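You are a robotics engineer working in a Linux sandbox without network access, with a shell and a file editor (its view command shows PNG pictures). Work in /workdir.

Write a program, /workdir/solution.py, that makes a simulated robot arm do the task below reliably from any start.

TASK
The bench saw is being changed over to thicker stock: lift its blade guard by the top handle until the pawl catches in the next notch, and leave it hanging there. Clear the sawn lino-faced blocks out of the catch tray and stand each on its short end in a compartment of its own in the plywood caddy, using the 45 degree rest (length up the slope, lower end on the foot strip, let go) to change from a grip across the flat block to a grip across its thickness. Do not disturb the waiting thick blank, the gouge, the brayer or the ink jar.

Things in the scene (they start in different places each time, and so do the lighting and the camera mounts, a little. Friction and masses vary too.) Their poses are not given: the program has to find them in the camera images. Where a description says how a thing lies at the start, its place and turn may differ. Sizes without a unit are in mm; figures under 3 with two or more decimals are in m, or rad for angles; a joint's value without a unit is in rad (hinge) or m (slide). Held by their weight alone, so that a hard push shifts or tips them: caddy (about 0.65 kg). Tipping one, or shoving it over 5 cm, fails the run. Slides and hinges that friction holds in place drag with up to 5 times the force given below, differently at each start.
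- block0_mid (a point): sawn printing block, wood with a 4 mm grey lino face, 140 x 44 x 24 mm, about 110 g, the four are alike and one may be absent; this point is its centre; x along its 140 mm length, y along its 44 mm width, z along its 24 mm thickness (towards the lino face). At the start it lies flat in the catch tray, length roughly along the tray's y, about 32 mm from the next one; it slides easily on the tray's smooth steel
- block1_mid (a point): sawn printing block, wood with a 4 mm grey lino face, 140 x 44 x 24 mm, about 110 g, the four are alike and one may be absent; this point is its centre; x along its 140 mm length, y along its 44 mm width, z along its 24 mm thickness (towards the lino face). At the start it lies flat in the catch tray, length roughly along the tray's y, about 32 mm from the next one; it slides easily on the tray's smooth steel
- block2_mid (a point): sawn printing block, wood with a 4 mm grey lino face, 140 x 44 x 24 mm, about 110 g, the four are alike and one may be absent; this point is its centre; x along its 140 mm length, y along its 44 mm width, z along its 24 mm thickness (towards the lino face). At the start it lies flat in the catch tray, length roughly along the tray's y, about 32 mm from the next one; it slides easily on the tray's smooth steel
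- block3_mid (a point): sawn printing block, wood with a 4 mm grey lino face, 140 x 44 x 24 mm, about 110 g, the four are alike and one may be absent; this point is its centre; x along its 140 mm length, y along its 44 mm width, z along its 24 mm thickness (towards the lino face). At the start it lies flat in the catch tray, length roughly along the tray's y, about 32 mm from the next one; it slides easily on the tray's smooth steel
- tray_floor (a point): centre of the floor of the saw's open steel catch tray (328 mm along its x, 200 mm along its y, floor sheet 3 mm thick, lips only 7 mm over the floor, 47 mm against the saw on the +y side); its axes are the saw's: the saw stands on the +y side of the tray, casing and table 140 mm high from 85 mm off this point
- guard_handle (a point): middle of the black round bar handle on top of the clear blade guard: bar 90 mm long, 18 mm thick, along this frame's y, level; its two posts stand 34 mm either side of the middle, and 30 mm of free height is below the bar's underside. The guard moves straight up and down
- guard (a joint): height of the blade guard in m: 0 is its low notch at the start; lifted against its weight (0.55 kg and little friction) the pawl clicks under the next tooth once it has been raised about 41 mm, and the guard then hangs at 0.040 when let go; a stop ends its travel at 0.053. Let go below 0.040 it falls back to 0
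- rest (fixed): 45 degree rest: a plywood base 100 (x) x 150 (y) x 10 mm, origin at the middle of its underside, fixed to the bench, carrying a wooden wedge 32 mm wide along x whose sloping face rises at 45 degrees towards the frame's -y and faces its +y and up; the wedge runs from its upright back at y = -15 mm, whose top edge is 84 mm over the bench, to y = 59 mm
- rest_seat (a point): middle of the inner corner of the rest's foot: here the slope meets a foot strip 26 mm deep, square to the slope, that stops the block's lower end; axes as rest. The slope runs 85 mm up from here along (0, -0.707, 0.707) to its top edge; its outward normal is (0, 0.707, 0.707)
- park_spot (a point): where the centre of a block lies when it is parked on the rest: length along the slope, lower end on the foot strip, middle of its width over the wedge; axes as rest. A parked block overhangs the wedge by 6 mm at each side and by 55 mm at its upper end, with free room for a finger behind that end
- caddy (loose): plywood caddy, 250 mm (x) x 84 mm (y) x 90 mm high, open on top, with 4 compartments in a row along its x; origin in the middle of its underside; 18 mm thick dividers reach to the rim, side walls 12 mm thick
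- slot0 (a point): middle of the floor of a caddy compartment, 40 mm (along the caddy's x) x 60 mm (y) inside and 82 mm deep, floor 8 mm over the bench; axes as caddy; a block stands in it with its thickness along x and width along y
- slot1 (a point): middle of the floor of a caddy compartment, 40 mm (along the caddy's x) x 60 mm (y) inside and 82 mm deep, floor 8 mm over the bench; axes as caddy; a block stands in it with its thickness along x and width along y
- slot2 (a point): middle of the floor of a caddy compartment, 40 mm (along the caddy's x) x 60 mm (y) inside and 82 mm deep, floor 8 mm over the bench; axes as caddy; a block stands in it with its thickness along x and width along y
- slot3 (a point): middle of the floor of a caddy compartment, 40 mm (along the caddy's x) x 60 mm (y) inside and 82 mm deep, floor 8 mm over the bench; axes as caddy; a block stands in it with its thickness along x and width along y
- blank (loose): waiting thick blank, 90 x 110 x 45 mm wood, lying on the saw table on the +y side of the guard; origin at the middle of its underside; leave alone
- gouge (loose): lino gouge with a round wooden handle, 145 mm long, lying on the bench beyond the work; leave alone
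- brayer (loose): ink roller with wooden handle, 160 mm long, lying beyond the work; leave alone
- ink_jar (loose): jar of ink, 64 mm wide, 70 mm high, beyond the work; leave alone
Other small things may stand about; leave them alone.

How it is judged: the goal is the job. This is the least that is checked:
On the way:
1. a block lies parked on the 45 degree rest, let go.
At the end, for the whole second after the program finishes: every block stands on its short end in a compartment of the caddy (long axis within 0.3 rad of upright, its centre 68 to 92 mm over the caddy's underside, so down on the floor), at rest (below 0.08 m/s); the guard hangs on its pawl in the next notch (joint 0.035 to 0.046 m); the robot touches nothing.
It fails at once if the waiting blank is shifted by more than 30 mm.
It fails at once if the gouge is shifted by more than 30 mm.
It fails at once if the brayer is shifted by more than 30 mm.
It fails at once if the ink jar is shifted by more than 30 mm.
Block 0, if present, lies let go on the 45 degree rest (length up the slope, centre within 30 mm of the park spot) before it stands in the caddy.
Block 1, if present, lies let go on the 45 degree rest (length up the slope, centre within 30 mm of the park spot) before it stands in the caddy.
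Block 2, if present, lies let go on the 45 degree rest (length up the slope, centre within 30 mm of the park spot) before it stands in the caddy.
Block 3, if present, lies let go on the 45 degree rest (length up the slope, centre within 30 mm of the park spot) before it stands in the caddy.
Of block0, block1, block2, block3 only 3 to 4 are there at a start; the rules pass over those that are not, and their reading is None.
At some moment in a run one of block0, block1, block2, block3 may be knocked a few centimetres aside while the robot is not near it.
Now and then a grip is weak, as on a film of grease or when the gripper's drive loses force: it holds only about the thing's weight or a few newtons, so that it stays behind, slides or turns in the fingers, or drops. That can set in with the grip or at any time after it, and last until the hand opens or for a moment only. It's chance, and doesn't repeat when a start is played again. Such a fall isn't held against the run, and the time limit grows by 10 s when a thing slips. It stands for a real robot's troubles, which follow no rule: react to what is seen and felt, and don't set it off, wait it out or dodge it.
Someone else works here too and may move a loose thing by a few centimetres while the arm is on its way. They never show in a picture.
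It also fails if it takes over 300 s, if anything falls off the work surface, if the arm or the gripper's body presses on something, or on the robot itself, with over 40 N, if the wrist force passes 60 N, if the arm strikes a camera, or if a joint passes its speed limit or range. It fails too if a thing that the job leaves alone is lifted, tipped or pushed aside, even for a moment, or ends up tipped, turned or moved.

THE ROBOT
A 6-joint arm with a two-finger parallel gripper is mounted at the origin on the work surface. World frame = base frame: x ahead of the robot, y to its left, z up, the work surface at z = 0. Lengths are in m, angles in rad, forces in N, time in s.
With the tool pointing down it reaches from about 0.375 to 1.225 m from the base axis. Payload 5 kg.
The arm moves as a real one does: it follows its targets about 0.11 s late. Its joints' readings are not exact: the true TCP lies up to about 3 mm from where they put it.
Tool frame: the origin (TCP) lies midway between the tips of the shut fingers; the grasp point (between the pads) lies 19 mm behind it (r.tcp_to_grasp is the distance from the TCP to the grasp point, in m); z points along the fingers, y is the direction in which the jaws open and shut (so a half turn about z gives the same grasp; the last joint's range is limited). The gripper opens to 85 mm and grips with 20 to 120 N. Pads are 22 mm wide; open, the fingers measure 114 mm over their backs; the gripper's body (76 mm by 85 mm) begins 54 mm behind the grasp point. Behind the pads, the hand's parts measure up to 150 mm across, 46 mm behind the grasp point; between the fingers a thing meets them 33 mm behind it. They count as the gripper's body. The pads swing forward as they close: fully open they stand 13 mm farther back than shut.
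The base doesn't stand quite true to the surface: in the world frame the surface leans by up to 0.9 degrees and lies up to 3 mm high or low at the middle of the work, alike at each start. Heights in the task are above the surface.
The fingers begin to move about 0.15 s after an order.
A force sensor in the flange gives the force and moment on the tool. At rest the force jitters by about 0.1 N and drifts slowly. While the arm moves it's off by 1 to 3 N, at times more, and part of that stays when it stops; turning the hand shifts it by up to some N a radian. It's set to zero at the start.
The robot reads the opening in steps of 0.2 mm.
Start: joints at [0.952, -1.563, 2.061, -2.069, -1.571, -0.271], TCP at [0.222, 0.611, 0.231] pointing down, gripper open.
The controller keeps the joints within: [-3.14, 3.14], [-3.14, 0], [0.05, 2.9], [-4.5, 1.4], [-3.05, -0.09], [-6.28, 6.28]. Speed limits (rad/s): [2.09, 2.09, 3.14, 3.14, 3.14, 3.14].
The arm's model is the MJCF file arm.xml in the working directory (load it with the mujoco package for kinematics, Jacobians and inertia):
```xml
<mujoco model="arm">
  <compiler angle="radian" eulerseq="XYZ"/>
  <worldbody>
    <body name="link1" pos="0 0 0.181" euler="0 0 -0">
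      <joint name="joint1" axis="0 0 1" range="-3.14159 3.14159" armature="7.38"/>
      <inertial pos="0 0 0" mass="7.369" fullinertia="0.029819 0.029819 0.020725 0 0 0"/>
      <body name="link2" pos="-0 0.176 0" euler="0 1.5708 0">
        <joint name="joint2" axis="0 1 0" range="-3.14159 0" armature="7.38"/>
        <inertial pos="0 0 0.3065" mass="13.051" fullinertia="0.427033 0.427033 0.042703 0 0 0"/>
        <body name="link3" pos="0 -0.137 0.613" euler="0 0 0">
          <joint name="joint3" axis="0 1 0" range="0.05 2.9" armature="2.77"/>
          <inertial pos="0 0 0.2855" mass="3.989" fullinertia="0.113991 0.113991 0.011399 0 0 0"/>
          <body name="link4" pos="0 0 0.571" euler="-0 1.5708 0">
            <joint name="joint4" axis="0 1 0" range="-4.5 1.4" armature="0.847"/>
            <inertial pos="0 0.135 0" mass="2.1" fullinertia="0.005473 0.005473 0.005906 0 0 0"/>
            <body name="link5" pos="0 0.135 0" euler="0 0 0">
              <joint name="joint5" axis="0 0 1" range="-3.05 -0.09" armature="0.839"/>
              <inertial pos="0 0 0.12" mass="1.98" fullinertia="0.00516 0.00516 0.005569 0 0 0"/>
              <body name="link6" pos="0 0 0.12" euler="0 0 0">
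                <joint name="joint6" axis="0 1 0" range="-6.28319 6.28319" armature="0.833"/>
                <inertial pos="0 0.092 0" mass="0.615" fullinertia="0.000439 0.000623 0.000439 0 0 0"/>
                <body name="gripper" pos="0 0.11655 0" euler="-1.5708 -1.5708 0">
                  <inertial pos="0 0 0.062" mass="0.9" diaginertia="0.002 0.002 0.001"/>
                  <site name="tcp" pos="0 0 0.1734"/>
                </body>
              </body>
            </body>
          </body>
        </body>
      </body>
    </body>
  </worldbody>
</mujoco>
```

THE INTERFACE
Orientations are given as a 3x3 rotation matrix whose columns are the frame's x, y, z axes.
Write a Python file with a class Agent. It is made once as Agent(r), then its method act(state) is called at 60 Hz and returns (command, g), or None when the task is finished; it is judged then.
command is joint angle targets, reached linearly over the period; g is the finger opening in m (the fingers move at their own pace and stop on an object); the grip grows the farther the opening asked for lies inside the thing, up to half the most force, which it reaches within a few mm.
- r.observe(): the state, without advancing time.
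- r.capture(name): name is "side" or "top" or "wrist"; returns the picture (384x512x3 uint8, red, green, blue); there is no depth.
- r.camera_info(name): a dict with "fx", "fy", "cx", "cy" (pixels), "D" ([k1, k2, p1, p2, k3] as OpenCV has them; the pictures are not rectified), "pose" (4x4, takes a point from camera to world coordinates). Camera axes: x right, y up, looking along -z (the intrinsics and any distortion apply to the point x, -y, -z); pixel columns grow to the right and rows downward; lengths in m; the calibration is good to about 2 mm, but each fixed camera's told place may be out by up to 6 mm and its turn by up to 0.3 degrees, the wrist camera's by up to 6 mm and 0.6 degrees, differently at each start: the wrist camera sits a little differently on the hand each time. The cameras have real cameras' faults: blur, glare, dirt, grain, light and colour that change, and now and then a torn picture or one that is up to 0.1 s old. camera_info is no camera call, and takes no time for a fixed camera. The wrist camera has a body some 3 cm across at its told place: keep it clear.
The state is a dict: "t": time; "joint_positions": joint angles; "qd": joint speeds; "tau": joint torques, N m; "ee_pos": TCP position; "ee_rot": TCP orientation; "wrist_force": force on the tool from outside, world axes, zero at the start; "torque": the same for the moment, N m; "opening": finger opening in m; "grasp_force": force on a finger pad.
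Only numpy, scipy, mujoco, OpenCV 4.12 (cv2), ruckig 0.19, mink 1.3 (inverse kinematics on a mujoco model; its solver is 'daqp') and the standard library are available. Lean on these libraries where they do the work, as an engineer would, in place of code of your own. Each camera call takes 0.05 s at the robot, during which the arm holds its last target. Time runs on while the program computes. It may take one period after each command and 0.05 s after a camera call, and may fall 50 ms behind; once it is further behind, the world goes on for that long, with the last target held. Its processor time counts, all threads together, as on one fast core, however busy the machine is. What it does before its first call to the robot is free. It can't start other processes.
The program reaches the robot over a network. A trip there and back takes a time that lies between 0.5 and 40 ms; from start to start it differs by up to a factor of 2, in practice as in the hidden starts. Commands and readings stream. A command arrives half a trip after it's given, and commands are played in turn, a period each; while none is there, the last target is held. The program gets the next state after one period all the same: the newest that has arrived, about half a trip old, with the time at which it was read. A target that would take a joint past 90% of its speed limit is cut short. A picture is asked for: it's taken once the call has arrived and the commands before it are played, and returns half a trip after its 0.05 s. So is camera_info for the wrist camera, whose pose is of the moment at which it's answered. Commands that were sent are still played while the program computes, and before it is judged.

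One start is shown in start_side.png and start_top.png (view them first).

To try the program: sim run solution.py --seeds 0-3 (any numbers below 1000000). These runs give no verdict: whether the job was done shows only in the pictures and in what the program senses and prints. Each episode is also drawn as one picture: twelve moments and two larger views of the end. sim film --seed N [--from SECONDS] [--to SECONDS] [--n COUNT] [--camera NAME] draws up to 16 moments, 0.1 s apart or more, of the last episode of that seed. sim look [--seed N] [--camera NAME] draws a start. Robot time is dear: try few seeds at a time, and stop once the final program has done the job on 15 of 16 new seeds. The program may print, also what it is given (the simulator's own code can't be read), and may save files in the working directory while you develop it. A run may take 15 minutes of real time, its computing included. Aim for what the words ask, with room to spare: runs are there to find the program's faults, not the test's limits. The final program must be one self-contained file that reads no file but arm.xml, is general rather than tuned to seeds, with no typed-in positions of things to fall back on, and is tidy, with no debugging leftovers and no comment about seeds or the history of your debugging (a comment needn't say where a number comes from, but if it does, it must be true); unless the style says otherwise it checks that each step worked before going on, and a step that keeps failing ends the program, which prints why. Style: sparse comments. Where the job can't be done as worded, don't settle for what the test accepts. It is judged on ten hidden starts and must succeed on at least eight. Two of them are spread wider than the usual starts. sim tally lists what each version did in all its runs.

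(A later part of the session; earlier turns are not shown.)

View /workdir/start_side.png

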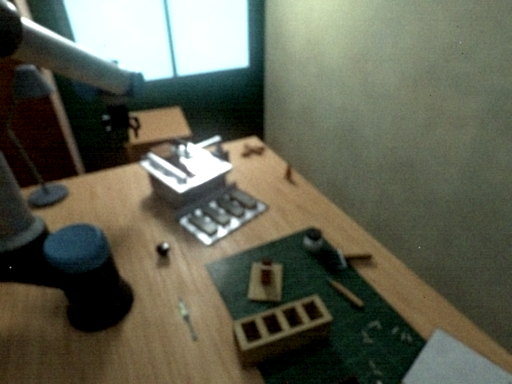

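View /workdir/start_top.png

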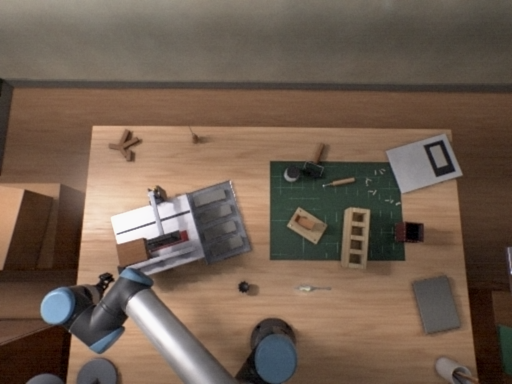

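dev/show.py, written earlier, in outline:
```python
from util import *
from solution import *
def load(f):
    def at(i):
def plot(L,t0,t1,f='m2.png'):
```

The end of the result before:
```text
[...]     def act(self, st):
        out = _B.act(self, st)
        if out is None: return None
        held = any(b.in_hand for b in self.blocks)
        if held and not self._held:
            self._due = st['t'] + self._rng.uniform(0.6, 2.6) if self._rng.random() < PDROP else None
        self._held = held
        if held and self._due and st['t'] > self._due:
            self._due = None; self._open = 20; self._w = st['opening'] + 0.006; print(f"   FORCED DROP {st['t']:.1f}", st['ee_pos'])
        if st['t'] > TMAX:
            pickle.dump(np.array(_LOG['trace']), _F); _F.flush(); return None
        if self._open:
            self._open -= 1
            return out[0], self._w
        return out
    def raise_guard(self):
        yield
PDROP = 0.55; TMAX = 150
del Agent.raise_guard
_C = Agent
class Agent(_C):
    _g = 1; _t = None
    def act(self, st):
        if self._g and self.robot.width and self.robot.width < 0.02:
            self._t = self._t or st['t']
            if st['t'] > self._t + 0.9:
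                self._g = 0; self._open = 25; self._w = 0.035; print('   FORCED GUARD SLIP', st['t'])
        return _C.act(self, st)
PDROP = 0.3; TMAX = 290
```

```bash
cd /workdir && sed -n 355,525p dev/p2.py
```

```bash
cd /workdir && python3 dev/show.py data/r_223782_8d3d.pkl "[19,20,21,22,23,24,25,26]" 1
```

View /workdir/m.png

```text
                    raise
                self.say(f"recovering: {why}")
        self.say(f"done: {len(self.stored)} blocks stand in the caddy")

    def move(self, block):
        if block.slot is None:
            if not self.is_parked(block):
                seat = yield from self.pick(block)
                yield from self.park(block, seat)
            yield from self.regrip(block)
            yield from self.store(block)
        self.say(f"a block stands in compartment {block.slot}")

    @property
    def stored(self):
        return [block for block in self.blocks if block.slot is not None]

    @property
    def seat(self):
        return self.rest.pose @ SEAT

    def in_slot(self, slot):
        return self.caddy.pose @ shift(SLOT_X[slot] * MM, 0, 0.078) @ UPRIGHT

    def is_parked(self, block):
        T = inv(self.seat) @ block.pose
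        return norm(T[:3, 3] - (0.07, 0, 0.017)) < 0.014 and abs(T[2, 0]) < 0.08 and abs(T[1, 0]) < 0.2

    def slot_of(self, block):
        for slot in range(len(SLOT_X)):
            T = inv(self.in_slot(slot)) @ block.pose
            if abs(T[0, 0]) > 0.95 and abs(T[0, 3]) < 0.009 and norm(T[1:3, 3]) < 0.016:
                return slot
        return None

    # ---- looking

    def view(self, point, side, heading, distance):
        """Look at a point from the given side (horizontal offset per unit of height), tool x along the heading."""
        robot = self.robot
        outward = np.r_[point[:2], 0] / norm(point[:2])
        for out, lean, extra in itertools.product((0, 0.3, 0.6, -0.3), (1, 0.5), (0, 0.07)):
            line = Z + lean * side + out * outward
            eye = point + (distance + extra) * line / norm(line)
            T = aimed(eye, -line, np.cross(heading, line)) @ turn(X, -0.1) @ inv(self.scene.mount)
            if robot.clearance([T], robot.g) > 0.04:
                yield from robot.travel(T)
                return (yield from robot.look())
        raise Mishap("there is no clear place to look from")

    def best_fit(self, views, thing, starts, sigma, radii=(5, 3, 2)):
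        results = []
        for thing.pose in starts:
            results.append((self.vision.fit(views, thing, sigma, radii), thing.pose))
        support, thing.pose = max(results, key=lambda result: result[0])
        return support

    def relocate(self, views, thing, outline, reach, span, sigma=ON_BENCH):
        """Find a thing again near where it was, lying as it did."""
        place = inv(self.scene.bench) @ thing.pose
        lies = [T @ shift(-place[0, 3], -place[1, 3]) @ place for T in turns(2 * round(span / 0.08), span)]
        starts = self.vision.search(views, [(outline, lies)], thing.pose[:3, 3], reach, 0.003, 2)
        return self.best_fit(views, thing, [thing.pose] + starts, sigma)

    def relocate_caddy(self, views):
        before = self.caddy.pose
        views = [view for view in views if view.covers(view.project(
            apply(self.vision.seen_from(view, self.caddy), CADDY_TOP.points)), 4).mean() > 0.7]
        if not views:
            return False
        support = self.relocate(views, self.caddy, CADDY_TOP, 0.07, 0.7)
        if support < self.FAINT:
            self.caddy.pose = before
        for block in self.stored:
            block.pose = self.caddy.pose @ inv(before) @ block.pose
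        return support >= self.FAINT

    def survey(self):
        """Place the saw, rest and caddy with the top camera, then measure them and the wrist camera from close by."""
        robot, vision = self.robot, self.vision
        top = View([robot.r.capture("top") for _ in range(3)], robot.r.camera_info("top"))
        guesses = {}
        for thing, outline, lies in ((self.saw, SAW, turns(100)), (self.caddy, CADDY_TOP, turns(36, np.pi)),
                                     (self.rest, REST_TOP, turns(48))):
            taken, guesses[thing] = [found[0] for found in guesses.values()], []
            for T in vision.search([top], [(outline, lies)], WORK_CENTRE, WORK_REACH, 0.005, 60):
                if all(norm((T - other)[:2, 3]) > 0.11 for other in taken + guesses[thing]):
                    guesses[thing].append(T)
            thing.pose = guesses[thing][0]
        self.guard.pose = self.saw.pose @ HANDLE
        yield from robot.slide(max(0.01, 0.38 - robot.tool[2, 3]) * Z, 0.4)

        # Each look: point, side and heading in the thing's frame, and distance
        seen = {}
        for name, thing, outline, span, looks in (
                ("saw", self.saw, SAW, 0.16, [((0, 0.08, 0.05), -0.1 * Y, X, 0.55), ((0, 0, 0), -0.4 * Y, -Y, 0.45)]),
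                ("rest", self.rest, REST_TOP, 2 * np.pi,
                 [((0, 0, 0.03), side, side, 0.33) for side in (0.3 * Y, 0.6 * X, -0.45 * Y)]),
                ("caddy", self.caddy, CADDY_TOP, 0.7, [((0, 0, 0.09), 0.15 * Y, Y, 0.4)])):
            for guess in guesses[thing][:3]:
                thing.pose = guess @ turn(Z, np.pi * (thing is self.caddy and guess[0, 0] > 0))
                seen[thing] = []
                for point, side, heading, distance in looks:
                    R = thing.pose[:3, :3]
                    view = yield from self.view(apply(thing.pose, point), R @ side, R @ heading, distance)
                    seen[thing].append(view)
                support = self.relocate(seen[thing][:1], thing, outline, 0.07, span, (0.02, 0.02, 0.005, 0, 0, 0.1))
                self.guard.pose = self.saw.pose @ HANDLE
                if support > self.CLEAR:
                    break
            else:
                raise Stuck(f"the {name} was not found")
        vision.calibrate(seen)
        self.guard.pose = self.saw.pose @ HANDLE
        if min(vision.support(views, thing) for thing, views in seen.items()) < self.CLEAR:
            raise Stuck("the wrist pictures do not agree with each other")

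    def judge(self, views, block, claimed=None):
        """How well a block at its pose agrees with the pictures, and with resting on something."""
        pose = block.pose
        free = np.interp(self.scene.gap_to(block), (-0.008, -0.003), (0, 1))
        block.pose = shift(z=-0.012) @ pose
        borne = np.interp(self.scene.gap_to(block), (-0.005, -0.001), (1, 0))
        block.pose = pose
        return free * borne * self.vision.support(views, block, claimed) * np.sqrt(self.vision.likeness(views, block))

    def rank(self, views, block, starts, sigma, radii, claimed=None):
        """Fit a block from each start: (score, pose), best first."""
        results = []
        for block.pose in starts:
            self.vision.fit(views, block, sigma, radii)
            results.append((self.judge(views, block, claimed), block.pose))
        block.pose = None
        return sorted(results, key=lambda result: -result[0])

    def next_block(self):
        """Look into the tray and choose a block; None when all are in the caddy."""
        centre, x, y = (self.saw.pose[:3, k] for k in (3, 0, 1))
        self.robot.g = OPEN
        for _ in range(2):
            views = []
            for s in (-1, 1):
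                views.append((yield from self.view(centre, 0.42 * s * x - 0.62 * y, -y, 0.4)))
            self.vision.balance(views, self.saw, TRAY_FLOOR)
            loose = self.read_tray(views)
            self.expected = max(self.expected, len(loose) + len(self.stored))
            spare = next((block for block in self.blocks if block.pose is None), None)
            if len(loose) + len(self.stored) == self.expected:
                break
        else:
            return (yield from self.hunt(spare, centre))
        if not loose and spare and self.spot(views, spare, centre, 0.22) > 0.6:
            return spare
        if not loose:
            return None
        for budget in (2.0, np.inf):
            plans = {block: self.plan(block, budget) for block in loose}
            free = [block for block in loose if plans[block].gap > self.TIGHT]
            if free:
                return max(free, key=lambda block: plans[block].merit)
        return max(loose, key=lambda block: self.plan_drag(block)[0])

    def read_tray(self, views):
        """Place the blocks that lie flat in the tray and return them."""
        spare = [block for block in self.blocks if block.slot is None]
        for block in spare:
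            block.pose = None
        lies = [T @ shift(z=0.015) for T in turns(60, np.pi)]
        starts = self.vision.search(views, [(BLOCK_TOP, lies)], self.saw.pose[:3, 3], 0.17, 0.002, 20)
        starts = [T for T in starts if np.all(np.abs((inv(self.saw.pose) @ T)[:2, 3]) < (0.15, 0.08))]
        places = [T for _, T in self.rank(views, spare[0], starts, self.FLAT, (3, 2))]
```

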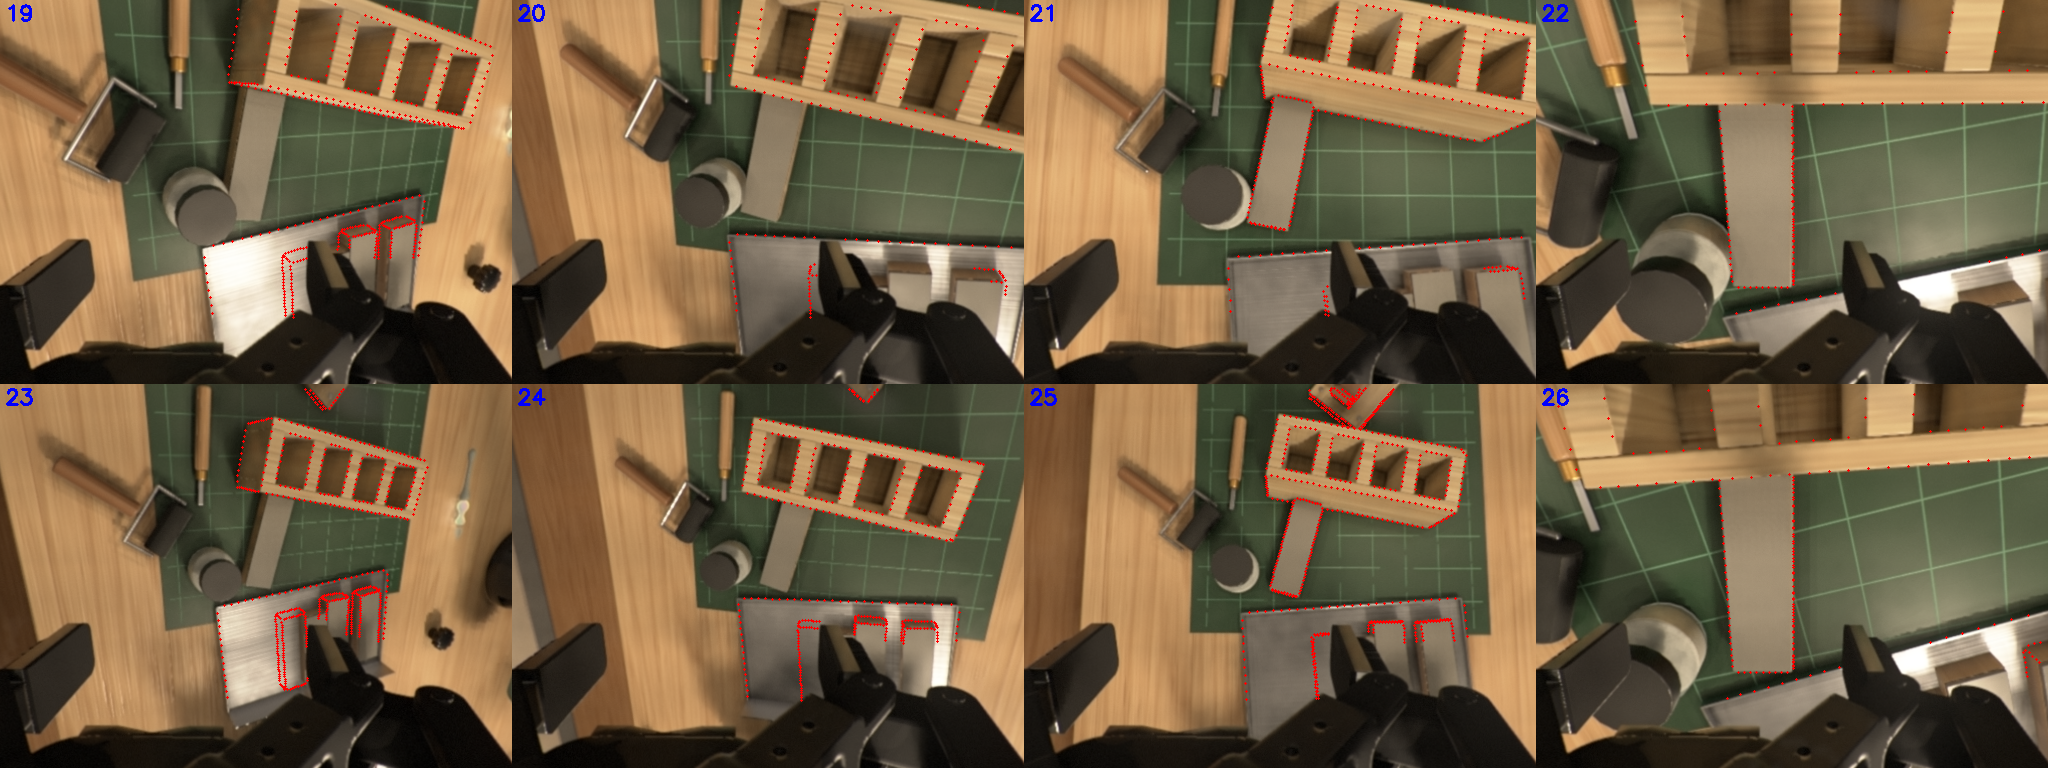

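```bash
cd /workdir/ && cat > /tmp/d17.py <<'E'
import sys; sys.path.insert(0,'dev')
from show import *
import dry
L,A,at=load('data/r_223782_8d3d.pkl')
print(len(L['views']))
for i in (22,26):
    v=at(i); A.robot=Robot(dry.R(),A.scene); v=at(i)
    b=[b for b in A.blocks if b.pose is not None and b.pose[1,3]<0][0]
    print(i,v.state['t'],b.pose[:3,3],A.scene.gap_to(b))
    p=A.plan(b); print(p.merit,p.gap,p.grip.cost,p.grip.opening)
    T=b.pose@p.grip.tool; b.pose,b.in_hand=inv(T)@b.pose,True
    for z in (0,.02,.05,.07,.09,.11,.13): print(z,A.robot.clearance([shift(z=z)@T],0.044))
    print('hover',A.robot.clearance([A.seat@shift(.025,0,.035)@inv(p.grip.seat)@inv(b.pose)],.044))
plot(L,55,130)
E
python3 /tmp/d17.py; cat dev/dry.py | head -120
```

View /workdir/pics/film_30_17.png

```text
27
22 65.075 [ 0.649 -0.119  0.011] -0.002445984223903571
5.7 0.008000007265027635 0.49999999999999994 0.06
0 -0.0006929189177174097
0.02 -0.0006539141692021577
0.05 -0.0005955225388900656
0.07 -0.0004953888615892854
0.09 0.00011930803867443024
0.11 0.017093345550544946
0.13 0.037088678694515376
hover 0.02656397836629434
26 79.7083 [ 0.625 -0.113  0.011] -4.372724097628268e-05
5.7 0.008000007084884353 0.49999999999999994 0.06
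0 0.0003600263838817591
0.02 0.00039912722073078
0.05 0.00045782473711010463
0.07 0.000496954324233384
0.09 0.0005425008273111237
0.11 0.019739940318669758
0.13 0.039570068273755234
hover 0.02656397836629442
import sys;sys.path.insert(0,'.')
from solution import *
import solution as S
from multiprocessing import Pool
np.set_printoptions(precision=3,suppress=True,linewidth=200)
Q0=np.array([0.952,-1.563,2.061,-2.069,-1.571,-0.271])
M=np.array([[0,.965,.2622,.0664],[1,0,0,.0219],[0,.2622,-.965,-.1432],[0,0,0,1]]);M[:3,:3]=Rotation.from_matrix(M[:3,:3]).as_matrix()
cfg=mink.Configuration(mujoco.MjModel.from_xml_path('arm.xml'))
def state(q,g,t):
    cfg.update(q);T=cfg.get_transform_frame_to_world('tcp','site').as_matrix()
    return dict(t=t,joint_positions=q.copy(),ee_pos=T[:3,3],ee_rot=T[:3,:3],wrist_force=np.zeros(3),opening=g,grasp_force=60)
class R:
    def observe(s): return state(Q0,.085,0)
    def capture(s,n): return None
    def camera_info(s,n):
        st=s.observe();return dict(pose=frame(st['ee_pos'],st['ee_rot'])@M if n=='wrist' else shift(.137,-.79,.84) if n=='side' else shift(.35,.09,1.52))
def rects(T,x0,x1,y0,y1): return apply(T,[(x0,y0,0),(x1,y0,0),(x1,y1,0),(x0,y1,0)])[:,:2].astype('f4')
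def layout(rng,w):
    U=lambda a,b:(a+b)/2+w*rng.uniform(a-b,b-a)/2
    while True:
        saw=shift(U(.47,.6),U(.01,.24))@turn(Z,U(-.5,.5))
        if rng.random()<.5: rest=shift(U(.48,.55),U(-.18,-.13));cad=shift(U(.38,.56),U(-.42,-.28))
        else: rest=shift(U(.48,.53),U(-.42,-.36));cad=shift(U(.5,.6),U(-.23,-.06))
        rest=rest@turn(Z,U(-.8,-.5));cad=cad@turn(Z,U(-.37,-.07));m=.008
        P=[rects(saw,-.165-m,.165+m,-.1-m,.4),rects(rest,-.05-m,.05+m,-.075-m,.075+m),rects(cad,-.125-m,.125+m,-.042-m,.042+m)]
        if all(cv2.intersectConvexConvex(a,b)[0]<=0 for a,b in itertools.combinations(P,2)): return saw,rest,cad
def run(seed):
    rng=np.random.default_rng(seed);saw,rest,cad=layout(rng,float(sys.argv[1]))
    B=[saw@shift(x+rng.uniform(-.003,.003),rng.uniform(-.01,.01),.015)@turn(Z,np.pi/2+rng.uniform(-.06,.06)) for x in (-.114,-.038,.038,.114)]
    class V:
        def __init__(s,*a): pass
    S.View.__init__=lambda s,*a:None
    A=Agent(R());log=[];A.say=A.robot.say=lambda t:log.append(t)
    truth={SAW:saw,REST_TOP:rest,CADDY_TOP:cad}
    v=A.vision;v.search=lambda views,p,*a:[truth[p[0][0]]];v.fit=v.support=lambda *a:.9;v.calibrate=v.balance=lambda *a:None
    A.relocate=lambda *a:.9;A.relocate_caddy=lambda *a:True;A.check_in_hand=lambda *a:None
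    def best_fit(views,t,starts,*a):
        if t is A.guard and t.pose[2,3]>.29: return .9
        t.pose=starts[0];return .9
    A.best_fit=best_fit
    for b,T in zip(A.blocks,B): b.pose=T
    A.read_tray=lambda v:[b for b in A.blocks if b.slot is None]
    def hunt(*a): raise Stuck('hunt');yield
    A.hunt=hunt
    rb=A.robot;sl=rb.slide
    def slide(o,sp,lim=None):
        if lim==5: o=o*.33
        return (yield from sl(o,sp,lim))
    rb.slide=slide
    cl=rb.close
    def close(w): rb._w=w;yield from cl(w)
    rb.close=close;rb._w=0
    q=Q0;g=.085;t=0;vmax=0;worst=(1,0,'');n=0
    while True:
        out=A.act(state(q,g,t));t+=DT;n+=1
        if out is None or t>400: break
        vmax=max(vmax,(np.abs(out[0]-q)/DT/[2.09,2.09,3.14,3.14,3.14,3.14]).max());q=np.array(out[0]);g=max(out[1],rb._w) if out[1]<rb._w else out[1]
        if n%6==0:
            sc=A.scene;sc.arrange(g);sc.clearance(q);m=sc.model
            for c in sc.data.contact:
                names=[m.geom(k).name or m.body(m.geom_bodyid[k]).name for k in (c.geom1,c.geom2)]
                if any(x=='held' or x[:6]=='finger' and x[-1]!='2' for x in names): continue
                if c.dist<worst[0]: worst=(round(c.dist,4),round(t),names)
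    bad=[l for l in log if l[0]!='#' and 'stands' not in l and 'hangs' not in l and 'done' not in l]
    return seed,round(t),round(vmax,2),worst,bad,[np.r_[T[:2,3],np.arctan2(T[1,0],T[0,0])] for T in (saw,rest,cad)]
if __name__=='__main__':
    res=Pool(4).map(run,range(int(sys.argv[2]),int(sys.argv[3])))
    for r in res:
        if r[4] or r[3][0]<-.003 or r[2]>.85: print(*r)
    print(len(res),'bad',sum(bool(r[4]) for r in res),'time',np.mean([r[1] for r in res]),max(r[1] for r in res))
```

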